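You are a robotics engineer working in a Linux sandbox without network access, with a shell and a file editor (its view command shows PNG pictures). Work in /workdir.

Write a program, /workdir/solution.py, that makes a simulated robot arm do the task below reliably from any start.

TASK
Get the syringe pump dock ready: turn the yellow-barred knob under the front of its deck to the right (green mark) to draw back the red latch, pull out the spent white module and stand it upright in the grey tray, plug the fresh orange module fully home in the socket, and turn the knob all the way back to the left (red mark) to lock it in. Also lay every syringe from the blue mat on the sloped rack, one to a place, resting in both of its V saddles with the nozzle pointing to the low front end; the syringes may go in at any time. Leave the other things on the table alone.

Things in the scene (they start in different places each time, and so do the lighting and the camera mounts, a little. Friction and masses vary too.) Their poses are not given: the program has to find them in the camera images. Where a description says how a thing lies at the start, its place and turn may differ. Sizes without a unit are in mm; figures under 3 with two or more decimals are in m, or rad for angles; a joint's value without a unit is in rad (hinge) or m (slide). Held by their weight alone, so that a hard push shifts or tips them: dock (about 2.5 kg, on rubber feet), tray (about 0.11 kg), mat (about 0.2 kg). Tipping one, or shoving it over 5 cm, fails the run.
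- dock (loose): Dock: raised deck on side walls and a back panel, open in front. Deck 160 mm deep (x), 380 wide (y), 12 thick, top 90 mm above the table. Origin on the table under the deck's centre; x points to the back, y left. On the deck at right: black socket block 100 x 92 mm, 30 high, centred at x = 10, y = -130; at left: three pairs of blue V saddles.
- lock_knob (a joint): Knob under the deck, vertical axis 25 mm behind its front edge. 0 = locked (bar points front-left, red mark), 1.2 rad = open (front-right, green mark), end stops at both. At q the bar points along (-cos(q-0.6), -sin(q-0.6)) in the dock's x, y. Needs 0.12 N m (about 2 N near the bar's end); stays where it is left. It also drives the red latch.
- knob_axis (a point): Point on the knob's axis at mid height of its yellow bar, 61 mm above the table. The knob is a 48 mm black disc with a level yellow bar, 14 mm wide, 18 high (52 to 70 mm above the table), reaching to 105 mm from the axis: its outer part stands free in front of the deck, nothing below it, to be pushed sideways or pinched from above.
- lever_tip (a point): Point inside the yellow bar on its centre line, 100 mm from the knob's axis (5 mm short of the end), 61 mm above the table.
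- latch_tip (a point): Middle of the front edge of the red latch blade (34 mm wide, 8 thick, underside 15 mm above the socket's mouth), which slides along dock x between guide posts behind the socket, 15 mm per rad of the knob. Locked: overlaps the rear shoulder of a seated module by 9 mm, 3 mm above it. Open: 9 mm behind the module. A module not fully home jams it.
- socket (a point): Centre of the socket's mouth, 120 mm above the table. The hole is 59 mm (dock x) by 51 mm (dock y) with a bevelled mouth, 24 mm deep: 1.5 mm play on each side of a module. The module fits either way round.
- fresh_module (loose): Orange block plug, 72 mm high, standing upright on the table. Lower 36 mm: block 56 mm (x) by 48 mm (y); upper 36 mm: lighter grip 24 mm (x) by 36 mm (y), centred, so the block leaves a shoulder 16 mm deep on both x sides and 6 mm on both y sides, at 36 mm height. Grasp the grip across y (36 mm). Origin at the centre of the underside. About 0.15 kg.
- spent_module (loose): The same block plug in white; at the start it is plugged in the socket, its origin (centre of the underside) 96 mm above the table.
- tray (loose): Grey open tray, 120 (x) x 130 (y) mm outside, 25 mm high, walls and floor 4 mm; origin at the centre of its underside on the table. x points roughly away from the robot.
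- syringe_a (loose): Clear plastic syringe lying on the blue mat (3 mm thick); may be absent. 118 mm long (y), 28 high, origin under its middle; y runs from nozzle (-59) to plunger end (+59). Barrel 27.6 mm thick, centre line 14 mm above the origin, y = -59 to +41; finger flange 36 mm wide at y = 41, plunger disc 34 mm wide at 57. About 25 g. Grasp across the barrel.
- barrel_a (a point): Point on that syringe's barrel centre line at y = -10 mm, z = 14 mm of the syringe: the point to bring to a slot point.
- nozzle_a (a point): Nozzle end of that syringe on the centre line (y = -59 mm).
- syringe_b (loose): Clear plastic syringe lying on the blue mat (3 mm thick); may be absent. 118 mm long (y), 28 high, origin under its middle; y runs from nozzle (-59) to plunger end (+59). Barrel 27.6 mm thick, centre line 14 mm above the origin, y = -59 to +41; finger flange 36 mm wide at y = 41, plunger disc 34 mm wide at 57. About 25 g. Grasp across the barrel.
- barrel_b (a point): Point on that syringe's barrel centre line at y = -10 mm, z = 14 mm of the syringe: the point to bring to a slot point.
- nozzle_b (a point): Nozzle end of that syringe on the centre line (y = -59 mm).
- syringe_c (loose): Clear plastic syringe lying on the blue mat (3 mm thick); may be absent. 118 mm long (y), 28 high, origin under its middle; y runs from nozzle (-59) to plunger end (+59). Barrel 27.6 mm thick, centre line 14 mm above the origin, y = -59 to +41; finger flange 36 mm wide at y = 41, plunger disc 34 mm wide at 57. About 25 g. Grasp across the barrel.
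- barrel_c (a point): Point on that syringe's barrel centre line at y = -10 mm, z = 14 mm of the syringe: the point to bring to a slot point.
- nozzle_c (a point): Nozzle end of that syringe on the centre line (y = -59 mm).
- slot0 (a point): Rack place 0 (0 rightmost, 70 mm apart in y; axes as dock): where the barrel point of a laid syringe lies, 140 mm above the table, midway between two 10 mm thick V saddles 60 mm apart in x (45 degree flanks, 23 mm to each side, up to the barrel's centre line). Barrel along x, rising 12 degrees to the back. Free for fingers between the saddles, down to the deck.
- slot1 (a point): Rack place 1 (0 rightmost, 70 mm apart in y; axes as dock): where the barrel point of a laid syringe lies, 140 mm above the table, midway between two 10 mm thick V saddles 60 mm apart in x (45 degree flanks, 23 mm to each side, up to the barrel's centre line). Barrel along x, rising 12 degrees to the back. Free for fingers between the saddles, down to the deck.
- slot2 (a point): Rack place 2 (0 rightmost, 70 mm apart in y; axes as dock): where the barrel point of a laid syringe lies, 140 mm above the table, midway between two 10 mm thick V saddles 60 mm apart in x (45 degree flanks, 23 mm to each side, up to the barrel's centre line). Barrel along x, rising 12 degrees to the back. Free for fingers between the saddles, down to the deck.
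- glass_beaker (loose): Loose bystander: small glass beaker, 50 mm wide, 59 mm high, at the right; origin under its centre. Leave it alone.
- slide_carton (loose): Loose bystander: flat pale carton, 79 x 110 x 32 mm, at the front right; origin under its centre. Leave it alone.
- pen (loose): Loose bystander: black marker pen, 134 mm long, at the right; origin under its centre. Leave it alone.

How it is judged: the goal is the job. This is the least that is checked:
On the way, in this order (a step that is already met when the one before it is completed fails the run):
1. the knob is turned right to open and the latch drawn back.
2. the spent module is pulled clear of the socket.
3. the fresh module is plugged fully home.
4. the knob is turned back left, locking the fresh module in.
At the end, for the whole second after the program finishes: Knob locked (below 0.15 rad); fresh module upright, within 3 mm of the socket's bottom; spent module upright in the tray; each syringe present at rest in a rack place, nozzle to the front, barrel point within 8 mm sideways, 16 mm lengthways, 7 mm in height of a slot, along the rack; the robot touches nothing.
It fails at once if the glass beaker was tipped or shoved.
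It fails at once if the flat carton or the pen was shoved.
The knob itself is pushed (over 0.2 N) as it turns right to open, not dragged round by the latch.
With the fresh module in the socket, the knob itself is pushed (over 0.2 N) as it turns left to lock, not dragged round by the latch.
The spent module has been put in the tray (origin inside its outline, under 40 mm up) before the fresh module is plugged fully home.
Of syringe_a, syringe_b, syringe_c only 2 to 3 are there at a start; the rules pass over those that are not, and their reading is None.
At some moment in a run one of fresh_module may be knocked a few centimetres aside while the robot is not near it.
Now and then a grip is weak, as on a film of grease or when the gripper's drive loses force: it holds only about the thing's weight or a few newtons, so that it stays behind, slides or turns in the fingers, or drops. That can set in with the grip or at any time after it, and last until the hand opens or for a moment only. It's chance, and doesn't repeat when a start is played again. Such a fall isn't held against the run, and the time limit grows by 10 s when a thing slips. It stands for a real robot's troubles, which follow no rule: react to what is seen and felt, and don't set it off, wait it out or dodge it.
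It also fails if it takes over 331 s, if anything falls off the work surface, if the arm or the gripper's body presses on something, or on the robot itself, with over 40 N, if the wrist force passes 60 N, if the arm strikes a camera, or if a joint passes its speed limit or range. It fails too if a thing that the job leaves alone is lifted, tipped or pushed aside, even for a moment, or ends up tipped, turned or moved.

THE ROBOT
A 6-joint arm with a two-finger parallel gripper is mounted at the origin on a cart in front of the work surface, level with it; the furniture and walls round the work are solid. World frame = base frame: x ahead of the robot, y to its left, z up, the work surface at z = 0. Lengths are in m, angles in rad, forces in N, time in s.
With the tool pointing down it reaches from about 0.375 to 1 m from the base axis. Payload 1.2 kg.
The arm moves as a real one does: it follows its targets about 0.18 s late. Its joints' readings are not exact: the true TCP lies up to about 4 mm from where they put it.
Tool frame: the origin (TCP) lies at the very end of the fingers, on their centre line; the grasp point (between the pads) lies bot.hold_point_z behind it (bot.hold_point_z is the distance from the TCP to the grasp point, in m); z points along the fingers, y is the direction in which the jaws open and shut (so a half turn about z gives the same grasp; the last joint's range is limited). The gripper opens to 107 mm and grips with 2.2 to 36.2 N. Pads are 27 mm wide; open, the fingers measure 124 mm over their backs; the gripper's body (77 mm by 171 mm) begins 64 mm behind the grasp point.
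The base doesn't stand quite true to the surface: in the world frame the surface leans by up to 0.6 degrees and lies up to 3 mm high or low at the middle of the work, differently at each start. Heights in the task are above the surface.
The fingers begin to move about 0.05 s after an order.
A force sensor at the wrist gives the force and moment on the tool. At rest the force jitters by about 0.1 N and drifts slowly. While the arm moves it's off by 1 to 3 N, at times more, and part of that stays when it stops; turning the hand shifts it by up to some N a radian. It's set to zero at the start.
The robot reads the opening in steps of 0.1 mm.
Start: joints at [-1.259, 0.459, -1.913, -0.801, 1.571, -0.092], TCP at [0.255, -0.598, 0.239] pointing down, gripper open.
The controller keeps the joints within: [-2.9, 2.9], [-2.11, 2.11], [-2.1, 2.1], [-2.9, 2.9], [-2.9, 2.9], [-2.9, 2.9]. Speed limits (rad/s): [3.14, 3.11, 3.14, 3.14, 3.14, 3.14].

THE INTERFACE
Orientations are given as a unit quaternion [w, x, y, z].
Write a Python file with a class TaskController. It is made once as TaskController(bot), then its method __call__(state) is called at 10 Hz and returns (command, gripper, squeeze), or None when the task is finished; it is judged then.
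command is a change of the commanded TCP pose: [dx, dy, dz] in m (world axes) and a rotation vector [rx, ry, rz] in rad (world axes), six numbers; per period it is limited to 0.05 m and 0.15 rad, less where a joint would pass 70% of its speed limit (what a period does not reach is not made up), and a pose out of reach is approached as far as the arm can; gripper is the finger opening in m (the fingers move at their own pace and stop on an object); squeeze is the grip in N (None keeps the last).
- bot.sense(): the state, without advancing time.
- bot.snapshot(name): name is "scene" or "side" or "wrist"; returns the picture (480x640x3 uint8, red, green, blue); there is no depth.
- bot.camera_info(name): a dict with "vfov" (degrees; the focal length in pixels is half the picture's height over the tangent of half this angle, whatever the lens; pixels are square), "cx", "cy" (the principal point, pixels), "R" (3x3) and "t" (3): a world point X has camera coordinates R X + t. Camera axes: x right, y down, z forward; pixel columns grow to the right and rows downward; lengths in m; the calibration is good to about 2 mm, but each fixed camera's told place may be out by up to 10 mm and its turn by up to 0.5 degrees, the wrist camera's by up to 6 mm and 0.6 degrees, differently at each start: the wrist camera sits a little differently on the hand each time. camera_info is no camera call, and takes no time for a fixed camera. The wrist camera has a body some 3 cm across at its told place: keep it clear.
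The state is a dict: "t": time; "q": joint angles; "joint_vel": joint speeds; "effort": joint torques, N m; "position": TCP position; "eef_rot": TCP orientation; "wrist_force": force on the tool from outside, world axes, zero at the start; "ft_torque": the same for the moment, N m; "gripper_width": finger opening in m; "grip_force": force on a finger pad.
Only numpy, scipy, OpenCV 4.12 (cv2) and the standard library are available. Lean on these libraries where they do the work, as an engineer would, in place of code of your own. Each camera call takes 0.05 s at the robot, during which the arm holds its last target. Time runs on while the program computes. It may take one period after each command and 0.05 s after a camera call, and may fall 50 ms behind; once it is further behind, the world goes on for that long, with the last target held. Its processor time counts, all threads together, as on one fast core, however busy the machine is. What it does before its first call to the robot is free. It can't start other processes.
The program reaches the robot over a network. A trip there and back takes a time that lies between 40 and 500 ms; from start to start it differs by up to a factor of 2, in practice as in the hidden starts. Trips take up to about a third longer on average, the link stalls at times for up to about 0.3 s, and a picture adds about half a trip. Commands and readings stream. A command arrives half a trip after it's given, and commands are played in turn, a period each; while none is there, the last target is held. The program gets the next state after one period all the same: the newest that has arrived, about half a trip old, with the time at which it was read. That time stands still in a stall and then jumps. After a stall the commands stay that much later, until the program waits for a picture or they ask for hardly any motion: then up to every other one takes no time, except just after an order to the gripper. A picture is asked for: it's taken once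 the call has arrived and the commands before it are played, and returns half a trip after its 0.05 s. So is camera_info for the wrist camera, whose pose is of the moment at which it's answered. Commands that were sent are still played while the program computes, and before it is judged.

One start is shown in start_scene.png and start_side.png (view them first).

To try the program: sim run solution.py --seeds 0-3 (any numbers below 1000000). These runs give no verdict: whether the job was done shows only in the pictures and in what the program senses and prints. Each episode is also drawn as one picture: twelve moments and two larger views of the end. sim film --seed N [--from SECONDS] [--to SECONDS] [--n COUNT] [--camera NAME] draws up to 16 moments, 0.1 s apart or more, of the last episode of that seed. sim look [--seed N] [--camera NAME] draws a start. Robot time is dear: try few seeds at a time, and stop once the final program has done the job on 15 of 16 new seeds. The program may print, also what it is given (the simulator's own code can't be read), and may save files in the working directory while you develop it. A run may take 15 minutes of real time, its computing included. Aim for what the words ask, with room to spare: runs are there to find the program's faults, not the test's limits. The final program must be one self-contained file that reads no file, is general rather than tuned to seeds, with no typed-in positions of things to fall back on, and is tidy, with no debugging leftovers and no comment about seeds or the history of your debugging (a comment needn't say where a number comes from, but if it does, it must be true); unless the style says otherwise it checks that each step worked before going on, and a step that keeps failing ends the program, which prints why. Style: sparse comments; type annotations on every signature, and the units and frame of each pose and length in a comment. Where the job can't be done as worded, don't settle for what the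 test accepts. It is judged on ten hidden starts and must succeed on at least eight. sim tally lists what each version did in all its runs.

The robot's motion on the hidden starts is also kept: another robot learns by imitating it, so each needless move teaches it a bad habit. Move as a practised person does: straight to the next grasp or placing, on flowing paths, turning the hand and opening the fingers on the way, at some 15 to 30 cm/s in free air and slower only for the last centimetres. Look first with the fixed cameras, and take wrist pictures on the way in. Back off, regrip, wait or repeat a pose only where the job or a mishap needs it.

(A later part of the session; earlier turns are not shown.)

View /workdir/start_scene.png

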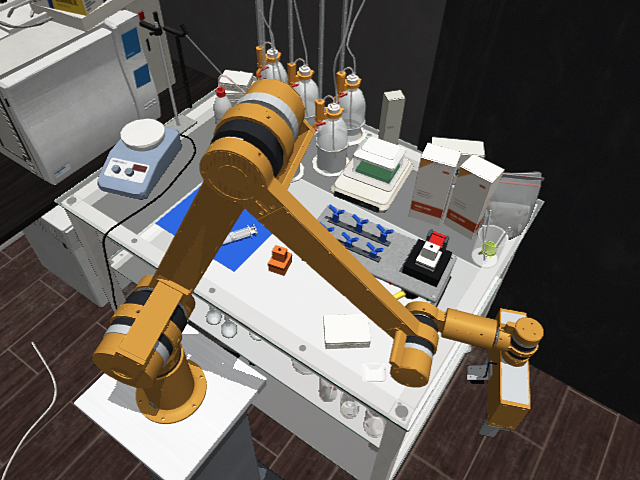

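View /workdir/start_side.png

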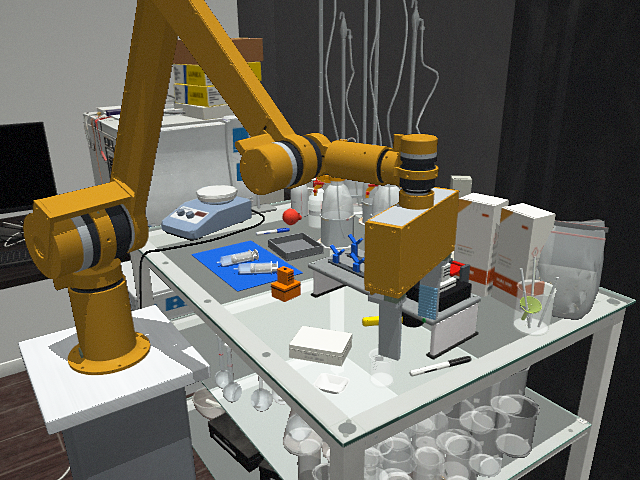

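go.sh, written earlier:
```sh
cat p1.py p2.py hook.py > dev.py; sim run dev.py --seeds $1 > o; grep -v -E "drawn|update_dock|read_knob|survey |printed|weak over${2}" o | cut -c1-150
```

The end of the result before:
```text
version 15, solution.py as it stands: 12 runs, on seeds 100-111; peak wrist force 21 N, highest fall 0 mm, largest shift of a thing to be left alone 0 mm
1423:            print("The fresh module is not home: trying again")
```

```bash
cd /workdir && cat go.sh; cat hook.py | head -120; cat drops.json; cat p1.py
```

```bash
cd /workdir && sed -n 1,480p p2.py
```

```bash
cd /workdir && sed -n 480,1000p p2.py
```

```text
cat p1.py p2.py hook.py > dev.py; sim run dev.py --seeds $1 > o; grep -v -E "drawn|update_dock|read_knob|survey |printed|weak over${2}" o | cut -c1-150

import pickle as _pk, time as _tm, os as _os, json as _js
np.set_printoptions(precision=4,suppress=True,linewidth=200)
_R=[];_F=[];_n=[0];_V=[]
def _dump(*x):
    if _F: _pk.dump(x,_F[0]);_F[0].flush()
def log(*a): print(f"{_R[0].state['t']:.1f}",*a)
def _d(w): return f"{np.round(w[:3,3]*1000,1)} {np.round(Rotation.from_matrix(w[:3,:3]).as_euler('xyz'),3)}"
_vi=View.__init__
def _vinit(self,image,info,camera=None):
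    _vi(self,image,info,camera);self._id=_n[0];_n[0]+=1;_V[:]=[self];_dump('view',dict(im=image,info=info,cam=self.camera,st=_R[0].state))
View.__init__=_vinit
_fit=fit;_last=[]
def fit(views,model,*a,**k):
    r=_fit(views,model,*a,**k);_last.append(round(float(r.score),2));_dump('fit',views[0]._id,r.where,r.score,[tuple(p) for p in model],views[0].camera);return r
def _wrap(cls,name,show):
    import inspect
    f=getattr(cls,name)
    if inspect.isgeneratorfunction(f):
        def g(*a,**k):
            r=yield from f(*a,**k);log(name,show(r,*a),_last[-8:]);_last.clear();return r
    else:
        def g(*a,**k):
            r=f(*a,**k);log(name,show(r,*a),_last[-8:]);_last.clear();return r
    setattr(cls,name,g)
_TC=TaskController
_wrap(_TC,'survey',lambda r,s:f"dock {_d(s.table.dock)} tray {_d(s.table.bases['tray'])}")
_wrap(_TC,'update_dock',lambda r,s,v:_d(s.table.dock))
_wrap(_TC,'read_knob',lambda r,s,v:round(s.table.knob,3))
_wrap(_TC,'sight',lambda r,s,t:t.name+_d(t.where))
_wrap(_TC,'search',lambda r,s,t:t.name+_d(t.where))
_wrap(_TC,'survey_loose_things',lambda r,s:[np.round(t.where[:2,3],3).tolist() for t in s.table.things])
_wrap(_TC,'in_hand',lambda r,s,v,t,g:_d(r@g.tool))
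_wrap(_TC,'grasp',lambda r,s,t,p:f"{p.pick} w={p.grip.width} skew={p.grip.skew} o={p.opening:.3f} {p.site and p.site.base} away={p.away}")
_wrap(_TC,'put',lambda r,s,t,p:_d(np.linalg.inv(s.table.bases[p.site.base]@p.goal)@t.where))
_wrap(_TC,'plug_in',lambda r,s:_d(np.linalg.inv(s.table.dock@SEAT)@s.fresh.where))
_wrap(_TC,'inspect',lambda r,s:(r,[(t.lost,np.round(apply(np.linalg.inv(s.table.dock)@t.where,BARREL)*1000).tolist()) for t in s.table.things if t.is_syringe]))
DROPS=_js.load(open('drops.json'))
_put=_TC.put;_cur=[None,{}]
def _p2(self,t,p):
    _cur[1][t.name[:2]]=_cur[1].get(t.name[:2],0)+1;_cur[0]=(t.name[:2],_cur[1][t.name[:2]]);return (yield from _put(self,t,p))
_TC.put=_p2
def force_drop(self,r,st):
    # DROPS[key] = list of [name, nth carry, tick, 'drop' or a weak squeeze]
    rb=self.robot
    for d in DROPS.get(str(self.key),[]):
        if rb.grasp_width and _cur[0]==(d[0],d[1]) and self.k>=d[2]:
            if self.k==d[2]: log('FORCED',d)
            if d[3]!='drop': return r[0],r[1],d[3]
            if self.k<d[2]+2: return r[0],rb.grasp_width+.002,r[2]
    return r
class TaskController(_TC):
    def __init__(self,bot):
        _TC.__init__(self,bot);_R[:]=[self.robot]
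        self.key=int(abs(self.robot.lenses['scene']['t'][0])*1e6)%10000
        n='d/q_%04d.pk'%self.key;print(n);_F[:]=[open(n,'wb')];self.weak=False;self.g=0;self.k=0;self.was=0
    def __call__(self,st):
        try: r=_TC.__call__(self,st)
        except Exception:
            import traceback;print(traceback.format_exc());r=None
        rb=self.robot
        w=bool(rb.grasp_width) and st['grip_force']<.6*rb.squeeze
        if rb.grasp_width and not self.was: self.g+=1;self.k=0
        self.was=rb.grasp_width;self.k+=1
        if w!=self.weak: log('WEAK' if w else 'weak over',round(st['grip_force'],1),'tick',self.k)
        self.weak=w
        _dump('log',st,rb.target,rb.opening)
        if r is not None and DROPS: r=force_drop(self,r,st)
        return r
{"4724":[["fr",1,14,"drop"],["sy",2,16,"drop"]]}
"""Syringe pump dock: swap the module under its latch and rack the syringes.

Lengths are in m and angles in rad, in the world (robot base) frame, unless a comment says otherwise.
A Frame is a 4x4 matrix that maps a thing's own coordinates (as in the task) to the world.
A Pose of the hand is [x, y, z, heading, tilt, roll] of the TCP in the world: heading is the way the
wrist camera faces, tilt swings the fingertips that way, and all zeros points the fingers down.
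"""
from collections import deque
from collections.abc import Callable, Generator, Iterable, Sequence
from dataclasses import dataclass, field, replace
from itertools import product
from typing import Any, NamedTuple

import cv2
import numpy as np
from scipy.optimize import least_squares
from scipy.spatial.transform import Rotation

Array = np.ndarray
Frame = np.ndarray
Pose = np.ndarray
Vector = Sequence[float] | Array

cv2.setNumThreads(1)


# ---------------------------------------------------------------- geometry

def rot(axis: int, angle: float) -> Array:
    return cv2.Rodrigues(np.eye(3)[axis] * angle)[0]


def frame(origin: Vector = (0, 0, 0), turn: Array = np.eye(3)) -> Frame:
    out = np.eye(4)
    out[:3, :3], out[:3, 3] = turn, origin
    return out


def apply(where: Frame, points: Vector) -> Array:
    return np.asarray(points) @ where[:3, :3].T + where[:3, 3]


def wrap(angle: float, period: float = 2 * np.pi) -> float:
    return (angle + period / 2) % period - period / 2


def bearing(vector: Vector) -> float:
    return float(np.arctan2(vector[1], vector[0]))


def span(a: Vector, b: Vector) -> float:
    """Level distance between two world points, m."""
    return float(np.hypot(a[0] - b[0], a[1] - b[1]))


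UP = np.array([0.0, 0.0, 1.0])
DOWN = np.diag([-1.0, 1.0, -1.0])  # the tool's axes in the world with the fingers down


def hand_frame(pose: Pose) -> Frame:
    return frame(pose[:3], rot(2, pose[3]) @ rot(1, -pose[4]) @ rot(0, pose[5]) @ DOWN)


def hand_pose(tool: Frame) -> Pose:
    """Also takes a stack of frames. The heading is kept within half a turn of the base joint's angle."""
    turn, place = tool[..., :3, :3] @ DOWN, tool[..., :3, 3]
    flange = place - TOOL * tool[..., :3, 2]
    base = np.arctan2(flange[..., 1], flange[..., 0]) - np.arcsin(LATERAL / np.hypot(flange[..., 0], flange[..., 1]))
    heading = base + wrap(np.arctan2(turn[..., 1, 0], turn[..., 0, 0]) - base)
    angles = [heading, np.arcsin(np.clip(turn[..., 2, 0], -1, 1)), np.arctan2(turn[..., 2, 1], turn[..., 2, 2])]
    return np.concatenate([place, np.stack(angles, -1)], -1)


def raised(pose: Pose, height: float) -> Pose:
    return pose + [0, 0, height, 0, 0, 0]


# Link lengths, m, fitted to the arm's own joint and TCP readings.
SHOULDER, LATERAL, UPPER_ARM, FOREARM, WRIST_LINK, TOOL = 0.26358, 0.05996, 0.5184, 0.37915, 0.15379, 0.21779
FLANGE = np.array([[0.0, -1, 0], [0, 0, -1], [1, 0, 0]])
JOINT_RANGE = np.array([2.9, 2.11, 2.1, 2.9, 2.9, 2.9])


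def forward(q: Array) -> Frame:
    base = rot(2, q[0])
    upper, fore, link = (base @ rot(1, a) for a in (q[1], q[1] - q[2], q[1] - q[2] + q[3]))
    tool = link @ rot(2, q[4]) @ rot(1, -q[5]) @ FLANGE
    reach = UPPER_ARM * upper + FOREARM * fore + WRIST_LINK * link + TOOL * tool + SHOULDER * base
    return frame(reach[:, 2] + LATERAL * base[:, 1], tool)


def inverse(pose: Pose) -> Array:
    """Joint angles with the wrist folded back towards the base; NaN if out of reach."""
    tool = hand_frame(pose)
    wrist = tool[:3, 3] - TOOL * tool[:3, 2]
    q1 = bearing(wrist) - np.arcsin(LATERAL / np.hypot(wrist[0], wrist[1]))
    turn, wrist = rot(2, -q1) @ tool[:3, :3], rot(2, -q1) @ wrist
    q5, link = -np.arccos(-turn[1, 2]), np.arctan2(turn[2, 2], -turn[0, 2]) % (2 * np.pi)
    rest = (rot(1, link) @ rot(2, q5)).T @ turn @ FLANGE.T
    q6 = q1 - pose[3] + wrap(-np.arctan2(rest[0, 2], rest[0, 0]) - q1 + pose[3])
    out, up = wrist[0] - WRIST_LINK * np.sin(link), wrist[2] - SHOULDER - WRIST_LINK * np.cos(link)
    bend = (out**2 + up**2 - UPPER_ARM**2 - FOREARM**2) / (2 * UPPER_ARM * FOREARM)
    q3 = -np.arccos(bend) if abs(bend) < 0.98 else np.nan
    q2 = np.arctan2(out, up) - np.arctan2(-FOREARM * np.sin(q3), UPPER_ARM + FOREARM * np.cos(q3))
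    return np.array([q1, q2, q3, link - q2 + q3, q5, q6])


def reachable(*poses: Pose, spare: float = 0.05) -> bool:
    return all((np.abs(inverse(pose)) < JOINT_RANGE - spare).all() for pose in poses)


# ---------------------------------------------------------------- models
# Shapes are written in mm in the thing's own frame. Sizes the task omits were measured in pictures.

class Part(NamedTuple):
    """Convex hull of points (m) padded by a radius (m), and how it stands out in a picture."""
    points: Array
    radius: float
    paint: str


class Solid(NamedTuple):
    """A box to keep clear of: its centre's frame and half its size, m."""
    where: Frame
    half: Array

    def offsets(self, points: Array) -> Array:
        """How far points lie outside the box along each of its axes, m."""
        return np.abs((points - self.where[:3, 3]) @ self.where[:3, :3]) - self.half

    def moved(self, where: Frame) -> "Solid":
        return Solid(where @ self.where, self.half)


Model = list[Part]
CORNERS = np.array([[x, y, z] for x in (-1, 1) for y in (-1, 1) for z in (-1, 1)], float)
CIRCLE = np.array([[np.cos(a), np.sin(a)] for a in np.arange(16) * np.pi / 8])


def box(centre: Vector, size: Vector, paint: str, radius: float = 0, turn: Array = np.eye(3)) -> Part:
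    return Part((centre + (CORNERS * (np.array(size) / 2 - radius)) @ turn.T) / 1000, radius / 1000, paint)


def placed(where: Frame, model: Model) -> Model:
    return [part._replace(points=apply(where, part.points)) for part in model]


def gripper_model(opening: float) -> Model:
    """Pads, fingers and the body's edge in the tool frame, for an opening in m."""
    half, model = opening * 500, [box((0, 16, -105.5), (50.78, 80, 10), "brass")]
    for side in (-1, 1):
        finger = [[x, side * (half + y), z] for x in (-12.8, 12.8)
                  for y, z in ((0, -1.8), (8.4, -1.8), (0, -77.8), (10.3, -77.8))]
        model += [box((0, side * (half + 1.25), -25.3), (24.7, 2.83, 45.83), "pad"), Part(np.array(finger) / 1000, 0, "any")]
    return model


def rack_model() -> Model:
    model, lean = [], rot(1, -RACK_SLOPE)
    for y in (0, 70, 140):
        for x, z in ((-29.2, 134.1), (29.9, 145.9)):
            model.append(box((x - 2.1, y, (z + 73.4) / 2), (10, 15.6, z - 114), "blue", 1.2))
            model += [box((x, y, z) + lean @ (0, side * 11.9, -12), (9.9, 26, 6), "blue", 1.2, lean @ rot(0, side * np.pi / 4))
                      for side in (-1, 1)]
    return model


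def module_model(paint: str, from_height: float = 0) -> Model:
    """The module above a height in mm."""
    return [box((0, 0, (36 + from_height) / 2), (56, 48, 36 - from_height), paint, 1.8),
            box((0, 0, 54), (24, 36, 36), paint, 1.8),
            Part(np.c_[4.3 * CIRCLE, np.full(16, 72)] / 1000, 0, "dot")]


def lathe(paint: str, *rings: tuple[float, float, float]) -> Part:
    """A part of a syringe from rings of (y, half width, half height) in mm."""
    return Part(np.vstack([np.c_[wide * CIRCLE[:, 0], np.full(16, y), 14 + high * CIRCLE[:, 1]]
                           for y, wide, high in rings]) / 1000, 0, paint)


def syringe_model(paint: str) -> Model:
    return [lathe(paint, (-47, 3, 3), (-42, 13.8, 13.8), (40, 13.8, 13.8)), lathe(paint, (-59, 2, 2), (-47, 2.3, 2.3)),
            box((0, 41, 14), (36, 2, 20), paint, 0.9), lathe(paint, (40, 17, 14), (42, 17, 14)),
            lathe(paint, (42, 11, 11), (56, 11, 11)), lathe(paint, (56, 17, 14), (58.5, 17, 14))]


def solid(low: Vector, high: Vector) -> Solid:
    return Solid(frame(np.add(low, high) / 2000), np.subtract(high, low) / 2000)


def lattice(low: Vector, high: Vector, counts: Sequence[int]) -> Array:
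    """Points (m) that fill a box given in mm."""
    return np.stack(np.meshgrid(*map(np.linspace, low, high, counts)), -1).reshape(-1, 3) / 1000


def hand_points(pose: Pose, opening: float) -> Array:
    """World points on the fingers, the gripper's body, the camera and the wrist."""
    tool, half = hand_frame(pose), opening * 500
    fingers = [lattice((-13.5, side * half, -70), (13.5, side * (half + 8.5), 0), (4, 2, 8)) for side in (-1, 1)]
    body = lattice((-38.5, -85.5, -160), (38.5, 85.5, -75), (9, 9, 2))
    camera = lattice((58, 0, -175), (92, 33, -140), (2, 2, 2))
    flange = tool[:3, 3] - TOOL * tool[:3, 2]
    azimuth = bearing(flange) - np.arcsin(LATERAL / np.hypot(*flange[:2]))
    across = np.array([-np.sin(azimuth), np.cos(azimuth), 0])
    link = np.cross(tool[:3, 2], across)
    link *= WRIST_LINK / np.linalg.norm(link)
    wrist = [flange + link * along + across * aside - UP * 0.045
             for along, aside in product((0.5, 0.8, 1.2), (-0.1, -0.05, 0, 0.04))]
    return np.vstack([apply(tool, np.vstack([*fingers, body, camera])), wrist])


RACK_SLOPE = np.radians(12)
KNOB_OPEN = 1.2
KNOB_AXIS = np.array([-0.055, -0.120, 0.061])  # m, dock frame
SEAT = frame((0.010, -0.130, 0.096))  # a seated module in the dock frame
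BARREL = np.array([0, -0.010, 0.014])  # m, syringe frame
SLOTS = [frame((0, y, 0.140), rot(1, -RACK_SLOPE) @ rot(2, -np.pi / 2)) @ frame(-BARREL)
         for y in (0, 0.07, 0.14)]  # racked syringes in the dock frame
DECK = solid((-80, -190, 78), (80, 190, 90))
DOCK_SOLIDS = [DECK, solid((-80, -192, 0), (80, -172, 78)), solid((-80, 172, 0), (80, 192, 78)),
               solid((-40, -176, 90), (60, -84, 120)), solid((47, -158, 90), (104, -102, 153)),
               *[solid((x - 6, y - 24, 90), (x + 7, y + 24, top)) for y in (0, 70, 140) for x, top in ((-30, 135), (30, 147))]]
TRAY_SOLIDS = [solid((x0, y0, 0), (x1, y1, 25)) for x0, y0, x1, y1 in
               ((-60, -65, -56, 65), (56, -65, 60, 65), (-60, -65, 60, -61), (-60, 61, 60, 65))]
BAR_SOLID = solid((-105, -7, -9), (0, 7, 9))  # about the knob's axis, as is BAR
BAR = [box((-70, 0, 0), (70, 14, 18), "yellow", 4.4)]
LATCH = [box((56, -130, 139), (53.5, 34, 8), "red", 1)]  # locked
FITTINGS = rack_model() + [box((10, -130, 105.25), (100, 92, 30.5), "dark", 0.3)]
DECK_PLATE = [box((0, 0, 84.3), (161.1, 381.2, 12), "any", 5.9)]
DOCK = FITTINGS + DECK_PLATE
TRAY = [box((0, 0, 12.5), (120, 130, 25), "grey", 2)]
CARTON = [box((0, 0, 16), (79, 110, 32), "faint", 1)]
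CARTON_SOLID = solid((-42, -58, 0), (42, 58, 34))
SYRINGE_ON_MAT = syringe_model("clear")
SYRINGE_IN_HAND = syringe_model("faint")
SYRINGE = SYRINGE_IN_HAND + [lathe("inner", (-18, 11.5, 11.5), (-9, 11.5, 11.5))]  # with the plunger's head


# ---------------------------------------------------------------- vision

class Fit(NamedTuple):
    """Where a thing lies, and the share of its outline found there."""
    where: Frame
    score: float


def ramp(value: Array, low: float, high: float) -> Array:
    return np.clip((value - low) / (high - low), 0, 1)


class View:
    """A picture, with its camera's frame in the world and the pixels that the hand hides."""

    def __init__(self, image: Array, info: dict[str, Any], camera: Frame | None = None) -> None:
< truncated lines 326-436 >
...dden, outside) & (outside > 5).all(1) & (outside < (634, 476)).all(1)
            pieces.append((points[keep], normals[keep], pads[keep], np.full(keep.sum(), part.paint)))
        self.points, self.normals, self.pads, self.paints = (np.concatenate(column) for column in zip(*pieces))
        self.found, self.edges = np.zeros(len(self.points), bool), self.pixels(where)

    def pixels(self, where: Frame) -> Array:
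        return self.view.project(apply(where, self.points))[0] + self.pads

    def seek(self, reach: int) -> None:
        """Move each point along its normal, at most reach pixels, to the edge in the picture."""
        if not len(self.points):
            return
        offsets = np.arange(-reach - 3, reach + 3.01, 0.5)
        grid = (self.edges[:, None] + self.normals[:, None] * offsets[:, None]).astype(np.float32)
        strength = np.zeros((len(grid), len(offsets) - 12))
        for paint in set(self.paints):
            rows = self.paints == paint
            p = cv2.remap(self.view.map(paint), grid[rows], None, cv2.INTER_LINEAR, borderMode=cv2.BORDER_REPLICATE)
            strength[rows] = contrast((p[:, 1:-11] + p[:, 3:-9] + p[:, 5:-7] - p[:, 7:-5] - p[:, 9:-3] - p[:, 11:-1]) / 3, paint)
        best, rows = np.argmax(strength - 0.25 * np.abs(offsets[6:-6]) / reach, axis=1), np.arange(len(grid))
        across = cv2.remap(self.view.image, grid[rows[:, None], best[:, None] + np.arange(1, 12)], None, cv2.INTER_LINEAR)
        across = 255 * (across / 255)**1.9  # edges blur in linear light
        step = across[:, :1] - across[:, -1:]
        inside = np.clip(((across - across[:, -1:]) * step).sum(2) / ((step**2).sum(2) + 1), 0, 1)
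        self.edges = self.edges + self.normals * (offsets[best + 1] + inside.sum(1) / 2 - 0.25)[:, None]
        self.found = strength[rows, best] > 0.3

    def errors(self, where: Frame) -> Array:
        """Pixels from the outline to the edges found."""
        return ((self.pixels(where) - self.edges) * self.normals).sum(1)[self.found]

    def by_contrast(self, pixels: Array, slack: float) -> Array:
        """Mean step in paint across the outline, if it lay at these pixels to within slack pixels."""
        total = 0
        for paint in set(self.paints):
            picture, at, out = self.view.map(paint), pixels[:, self.paints == paint], slack * self.normals[self.paints == paint]
            total += (contrast(pick(picture, at - out) - pick(picture, at + out), paint) * ~pick(self.view.hidden, at)).sum(1)
        return total / max(len(self.points), 1)

    def by_direction(self, pixels: Array, slack: float) -> Array:
        """The same for edges of any strength that run along it; one long straight side counts for little."""
        facing = np.rint(np.arctan2(self.normals[:, 1], self.normals[:, 0]) * 12 / np.pi).astype(int) % 12
        weights = ((self.normals @ self.normals.T)**8).sum(1)**-0.5
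        return self.view.edge_maps(round(slack * 2) / 2)[(facing, *pixel_index(pixels))] @ weights / (weights.sum() + 1e-9)


def fit(views: Sequence[View], model: Model, guess: Frame, doubt: Vector, reaches: Iterable[int] = (8, 4, 3),
        spacing: float = 5) -> Fit:
    """Align a model with the edges in the views.

    doubt is the guess's spread: world x, y, z in m, then turns about the thing's own axes in rad.
    """
    def moved(change: Array) -> Frame:
        return frame(guess[:3, 3] + (change * doubt)[:3], guess[:3, :3] @ cv2.Rodrigues((change * doubt)[3:])[0])

    def residuals(change: Array) -> Array:
        errors = np.concatenate([outline.errors(moved(change)) for outline in outlines])
        return np.r_[soft * np.arcsinh(errors / soft) / np.sqrt(1 + np.log1p((errors / soft)**2) / 4), change]

    change = np.zeros(6)
    for reach in reaches:
        outlines, soft = [Outline(view, model, moved(change), spacing) for view in views], reach / 5
        for outline in outlines:
            outline.seek(reach)
        change = least_squares(residuals, change, method="lm", ftol=1e-2, xtol=1e-3, max_nfev=40).x
    hits = sum((np.abs(outline.errors(moved(change))) < 1.3).sum() for outline in outlines)
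    return Fit(moved(change), hits / max(sum(len(outline.points) for outline in outlines), 20))


def scan(view: View, model: Model, places: Array, turns: Sequence[Array], slack: float,
         measure: Callable[[Outline, Array, float], Array] = Outline.by_contrast) -> tuple[Array, Array]:
    """Best outline score at each world place, and the frame that gives it; slack (m) is the places' coarseness."""
    scores, middle = np.zeros((len(turns), len(places))), np.median(places, axis=0)
    scale = view.project(middle)[1][0]
    for row, turn in zip(scores, turns):
        outline = Outline(view, model, frame(middle, turn), max(4.0, 0.008 * scale), clip=False)
        pixels = view.project(places[:, None] + outline.points @ turn.T)[0] + outline.pads
        row += measure(outline, pixels, max(1.5, slack * scale))
    return scores.max(0), np.array([frame(place, turns[i]) for place, i in zip(places, scores.argmax(0))])


def peaks(scores: Array, frames: Array, count: int, apart: float) -> list[Frame]:
    """The best frames that lie apart (m) from each other."""
    left, out = scores.copy(), []
    while len(out) < count and left.max() > 0:
        out.append(frames[left.argmax()])
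        left[np.linalg.norm(frames[:, :3, 3] - out[-1][:3, 3], axis=1) < apart] = 0
    return out


def yaws(count: int, start: float = 0, stop: float = 2 * np.pi) -> list[Array]:
    return [rot(2, a) for a in np.linspace(start, stop, count, endpoint=False)]


def grid(centre: Vector, radius: float, step: float) -> Array:
    """Level disc of world places."""
    x, y = np.mgrid[-radius:radius:step, -radius:radius:step].reshape(2, -1) + step / 2
    return np.c_[x, y, 0 * x][np.hypot(x, y) <= radius] + centre


def in_work_area(places: Array) -> Array:
    radius = np.hypot(places[:, 0], places[:, 1])
    return (radius > 0.33) & (radius < 0.8) & (places[:, 0] > 0.5 * radius)


def best(fits: Iterable[Fit]) -> Fit:
    return max(fits, key=lambda found: found.score, default=Fit(np.eye(4), 0))


def spread(shift: float, height: float = 0.003, turn: float = 0.3, lean: float = 0.006, guess: Frame = np.eye(4)) -> Array:
    """Doubt for a thing that rests on a surface: shift and height in m, turn about the vertical and lean in rad."""
    return np.r_[shift, shift, height, np.maximum(lean, turn * np.abs(guess[2, :3]))]


def recalibrate(view: View, model: Model, guesses: Iterable[Frame], reaches: Sequence[int]) -> Fit:
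    """Correct the view's camera from a model whose place in the world is known; the Fit holds the correction."""
    told, view.camera = view.camera, np.eye(4)
    local = placed(np.linalg.inv(told), model)
    found = best(fit([view], local, guess, [0.004] * 3 + [0.005] * 3, reaches, 6) for guess in guesses)
    correction = np.linalg.inv(found.where)
    view.camera = told @ correction
    return Fit(correction, found.score)


def calibrate_wrist(view: View, tool: Frame, opening: float) -> Fit:
    """Correct the wrist camera from the fingers that it sees."""
    model = placed(tool, gripper_model(opening))
    pads = placed(np.linalg.inv(view.camera), [part for part in model if part.paint == "pad"])
    told, view.camera = view.camera, np.eye(4)
    shifts = np.vstack([grid((0, 0, z), 0.011, 0.001) for z in (-0.006, -0.003, 0, 0.003, 0.006)])
    start = peaks(*scan(view, pads, shifts, [np.eye(3)], 0.0007), 3, 0.0035)
    start = [fit([view], pads, guess, [0.004] * 3 + [0.001] * 3, (6, 3), 8).where for guess in start]
    view.camera = told
    return recalibrate(view, model, start, (14, 8, 4, 3, 3))


def find_dock(view: View) -> Fit:
    """Locate the dock in a fixed view, starting from its red latch."""
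    model, latch = DOCK + LATCH, LATCH[0].points.mean(0)
    places = grid((0, 0, latch[2]), 0.8, 0.007)
    places = places[in_work_area(places)]
    places = places[pick(view.map("red"), view.project(places)[0]) > 0.6]
    if not len(places):
        return best([])
    guesses = peaks(*scan(view, placed(frame(-latch), model), places, yaws(17, -0.4, 0.45), 0.005), 3, 0.01)
    return best(fit([view], model, guess @ frame(-latch), spread(0.02), (5, 3, 2), 4) for guess in guesses)


def find_tray(view: View, dock: Frame) -> Fit:
    places = grid(dock[:3, 3] * (1, 1, 0), 0.7, 0.01)
    on_dock = np.abs(apply(np.linalg.inv(dock), places)[:, :2]) < (0.13, 0.24)
    colours = pick(view.image, view.project(places + UP * 0.012)[0])
    places = places[in_work_area(places) & ~on_dock.all(1) & (np.ptp(colours, axis=1) < 0.25 * colours.max(1) + 8)]
    guesses = peaks(*scan(view, TRAY, places, yaws(7, -0.6, 0.8), 0.005), 3, 0.03)
    return best(fit([view], TRAY, guess, spread(0.02), (4, 3, 2), 3) for guess in guesses)


def find_carton(view: View, dock: Frame, places: Array) -> Fit:
    """The carton, on one of some world places in front of the dock's right half."""
    places = places[in_work_area(places) & (apply(np.linalg.inv(dock), places)[:, :2] < (-0.11, 0.05)).all(1)]
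    guesses = peaks(*scan(view, CARTON, places, yaws(18, 0, np.pi), 0.004, Outline.by_direction), 4, 0.015)
    frames = [fit([view], CARTON, guess, spread(0.01, 0.001), (4, 3, 2), 3).where for guess in guesses]
    return best(Fit(where, agreement(view, CARTON, where)) for where in frames)


def find_racked(view: View, slot: Frame) -> Fit:
    """A syringe in a slot given in the world; it may have slid lengthways."""
    along = apply(slot, lattice((0, -16, 0), (0, 16, 0), (1, 17, 1)))
    guesses = peaks(*scan(view, SYRINGE, along, [slot[:3, :3]], 0.0015, Outline.by_direction), 1, 0)
    frames = [fit([view], SYRINGE, guess, (0.003, 0.002, 0.001, 0.005, 0.005, 0.01), (4, 3, 3), 4).where for guess in guesses]
    return best(Fit(where, agreement(view, SYRINGE, where)) for where in frames)


def find_fresh(view: View, model: Model, places: Array) -> Fit:
    """The orange module, upright on one of some world places."""
    places = places[in_work_area(places)]
    for height in (0.015, 0.06):
        places = places[pick(view.map("orange"), view.project(places + UP * height)[0]) > 0.5]
    guesses = peaks(*scan(view, model, places, yaws(12, 0, np.pi), 0.003), 1, 0) if len(places) else []
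    return best(fit([view], model, guess @ frame(turn=turn), spread(0.01), (3, 3, 2), 3)
                for guess, turn in product(guesses, yaws(2, 0, np.pi)))


def find_mat(view: View) -> Array:
    """World corners of the largest blue patch."""
    contours = cv2.findContours((view.map("blue") > 0.5).astype(np.uint8), cv2.RETR_EXTERNAL, cv2.CHAIN_APPROX_SIMPLE)[0]
    edge = view.lift(cv2.convexHull(max(contours, key=cv2.contourArea))[:, 0].astype(float), 0.003)
    return cv2.boxPoints(cv2.minAreaRect(edge[:, :2].astype(np.float32)))


def within(corners: Array, places: Array) -> Array:
    """How far (m) world places lie inside a level rectangle."""
    sides = corners[[1, 3]] - corners[0]
    lengths = np.linalg.norm(sides, axis=1)
    return (lengths / 2 - np.abs((places[..., :2] - corners.mean(0)) @ sides.T / lengths)).min(-1)


def fit_on_mat(view: View, guess: Frame) -> Fit:
    """A syringe near a guess that may be end for end, or out lengthways."""
    def merit(found: Fit) -> float:
        halves = apply(found.where, [lattice((-4, y, 14), (4, y + 20, 14), (3, 6, 1)) for y in (-40, 8)])
        red, _, blue = pick(view.image, view.project(halves)[0]).mean(1).T
        empty, filled = (blue - red) / (blue + 10)  # the mat shows bluer through the half without the plunger
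        return found.score + 2 * np.clip(empty - filled, -0.15, 0.15)

    reach = int(np.clip(0.005 * view.project(guess[:3, 3])[1][0], 3, 10))
    line = fit([view], SYRINGE_ON_MAT, guess, spread(0.01, 0.0003), (reach, reach), 6).where
    along = apply(line, lattice((0, -24, 0), (0, 24, 0), (1, 25, 1)))
    fits = [fit([view], SYRINGE_ON_MAT, start, spread(0.01, 0.0003), (reach * 2 // 3, 3, 2), 4) for turn in yaws(2)
            for start in peaks(*scan(view, SYRINGE_ON_MAT, along, [line[:3, :3] @ turn], 0.0015), 1, 0)]
    return best(Fit(found.where, merit(found)) for found in fits)


def find_syringes(view: View, mat: Array, level: Callable[[Array], Array]) -> list[Fit]:
    """Syringes on the mat, given by its world corners; level puts world places on its top."""
    places = grid(np.r_[mat.mean(0), 0], 0.2, 0.005)
    places = level(places[within(mat, places) > 0.012])
    ring = places[:, None] + np.c_[0.007 * CIRCLE[::2], np.full(8, 0.014)]
    bare = pick(view.map("clear"), view.project(ring)[0]) * view.shows(ring)
    places, out = places[bare.mean(1) > 0.8], []
    for guess in peaks(*scan(view, SYRINGE_ON_MAT, places, yaws(36), 0.003), 5, 0.035) if len(places) else []:
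        if all(gap_between(guess, other.where) > 0.015 for other in out):
            found = fit_on_mat(view, guess)
            flanks = apply(found.where, [lattice((x, -35, 14), (x, 30, 14), (1, 8, 1)) for x in (-23, 23)])
            mat_both_sides = ((pick(view.map("clear"), view.project(flanks)[0]) < 0.5) | ~view.shows(flanks)).mean(1).min() > 0.3
            if found.score > 0.62 and mat_both_sides and all(gap_between(found.where, other.where) > 0.015 for other in out):
                out.append(found)
    return out


def gap_between(a: Frame, b: Frame) -> float:
    """Least distance (m) from the middle of syringe a to the centre line of syringe b."""
    local = apply(np.linalg.inv(b), a[:3, 3])
    return float(np.hypot(local[0], max(abs(local[1]) - 0.059, 0)))


def locate(view: View, model: Model, guess: Frame, radius: float, turns: Iterable[float], doubt: Vector) -> Fit:
    """Find a thing within a radius (m) of a guess, turned about the vertical by one of some angles."""
    reach = int(np.clip(0.005 * view.project(guess[:3, 3])[1][0], 3, 12))
    turned = [rot(2, angle) @ guess[:3, :3] for angle in turns]
    guesses = peaks(*scan(view, model, grid(guess[:3, 3], radius, 0.004), turned, 0.003), 2, 0.006)
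    return best(fit([view], model, start, doubt, (reach, reach * 2 // 3, 3, 3), 4) for start in guesses)


def agreement(view: View, model: Model, where: Frame) -> float:
    """How closely edges in the picture follow a model's outline, up to 1."""
    outline = Outline(view, model, where, 3, clip=False)
    return float(outline.by_direction(outline.pixels(where), 1.5))


def bar_frame(dock: Frame, angle: float) -> Frame:
    return dock @ frame(KNOB_AXIS, rot(2, angle - 0.6))


def knob_angle(view: View, dock: Frame) -> float:
    """The knob's angle as seen, NaN if its bar is not."""
    bars = [bar_frame(dock, angle) for angle in np.linspace(0, KNOB_OPEN, 21)]
    guess = scan(view, BAR, bars[0][None, :3, 3], [bar[:3, :3] for bar in bars], 0.002)[1][0]
    found = fit([view], BAR, guess, [0.0005] * 5 + [0.1], (10, 5, 3))
    return bearing(dock[:3, :3].T @ found.where[:3, 0]) + 0.6 if found.score > 0.15 else np.nan
```

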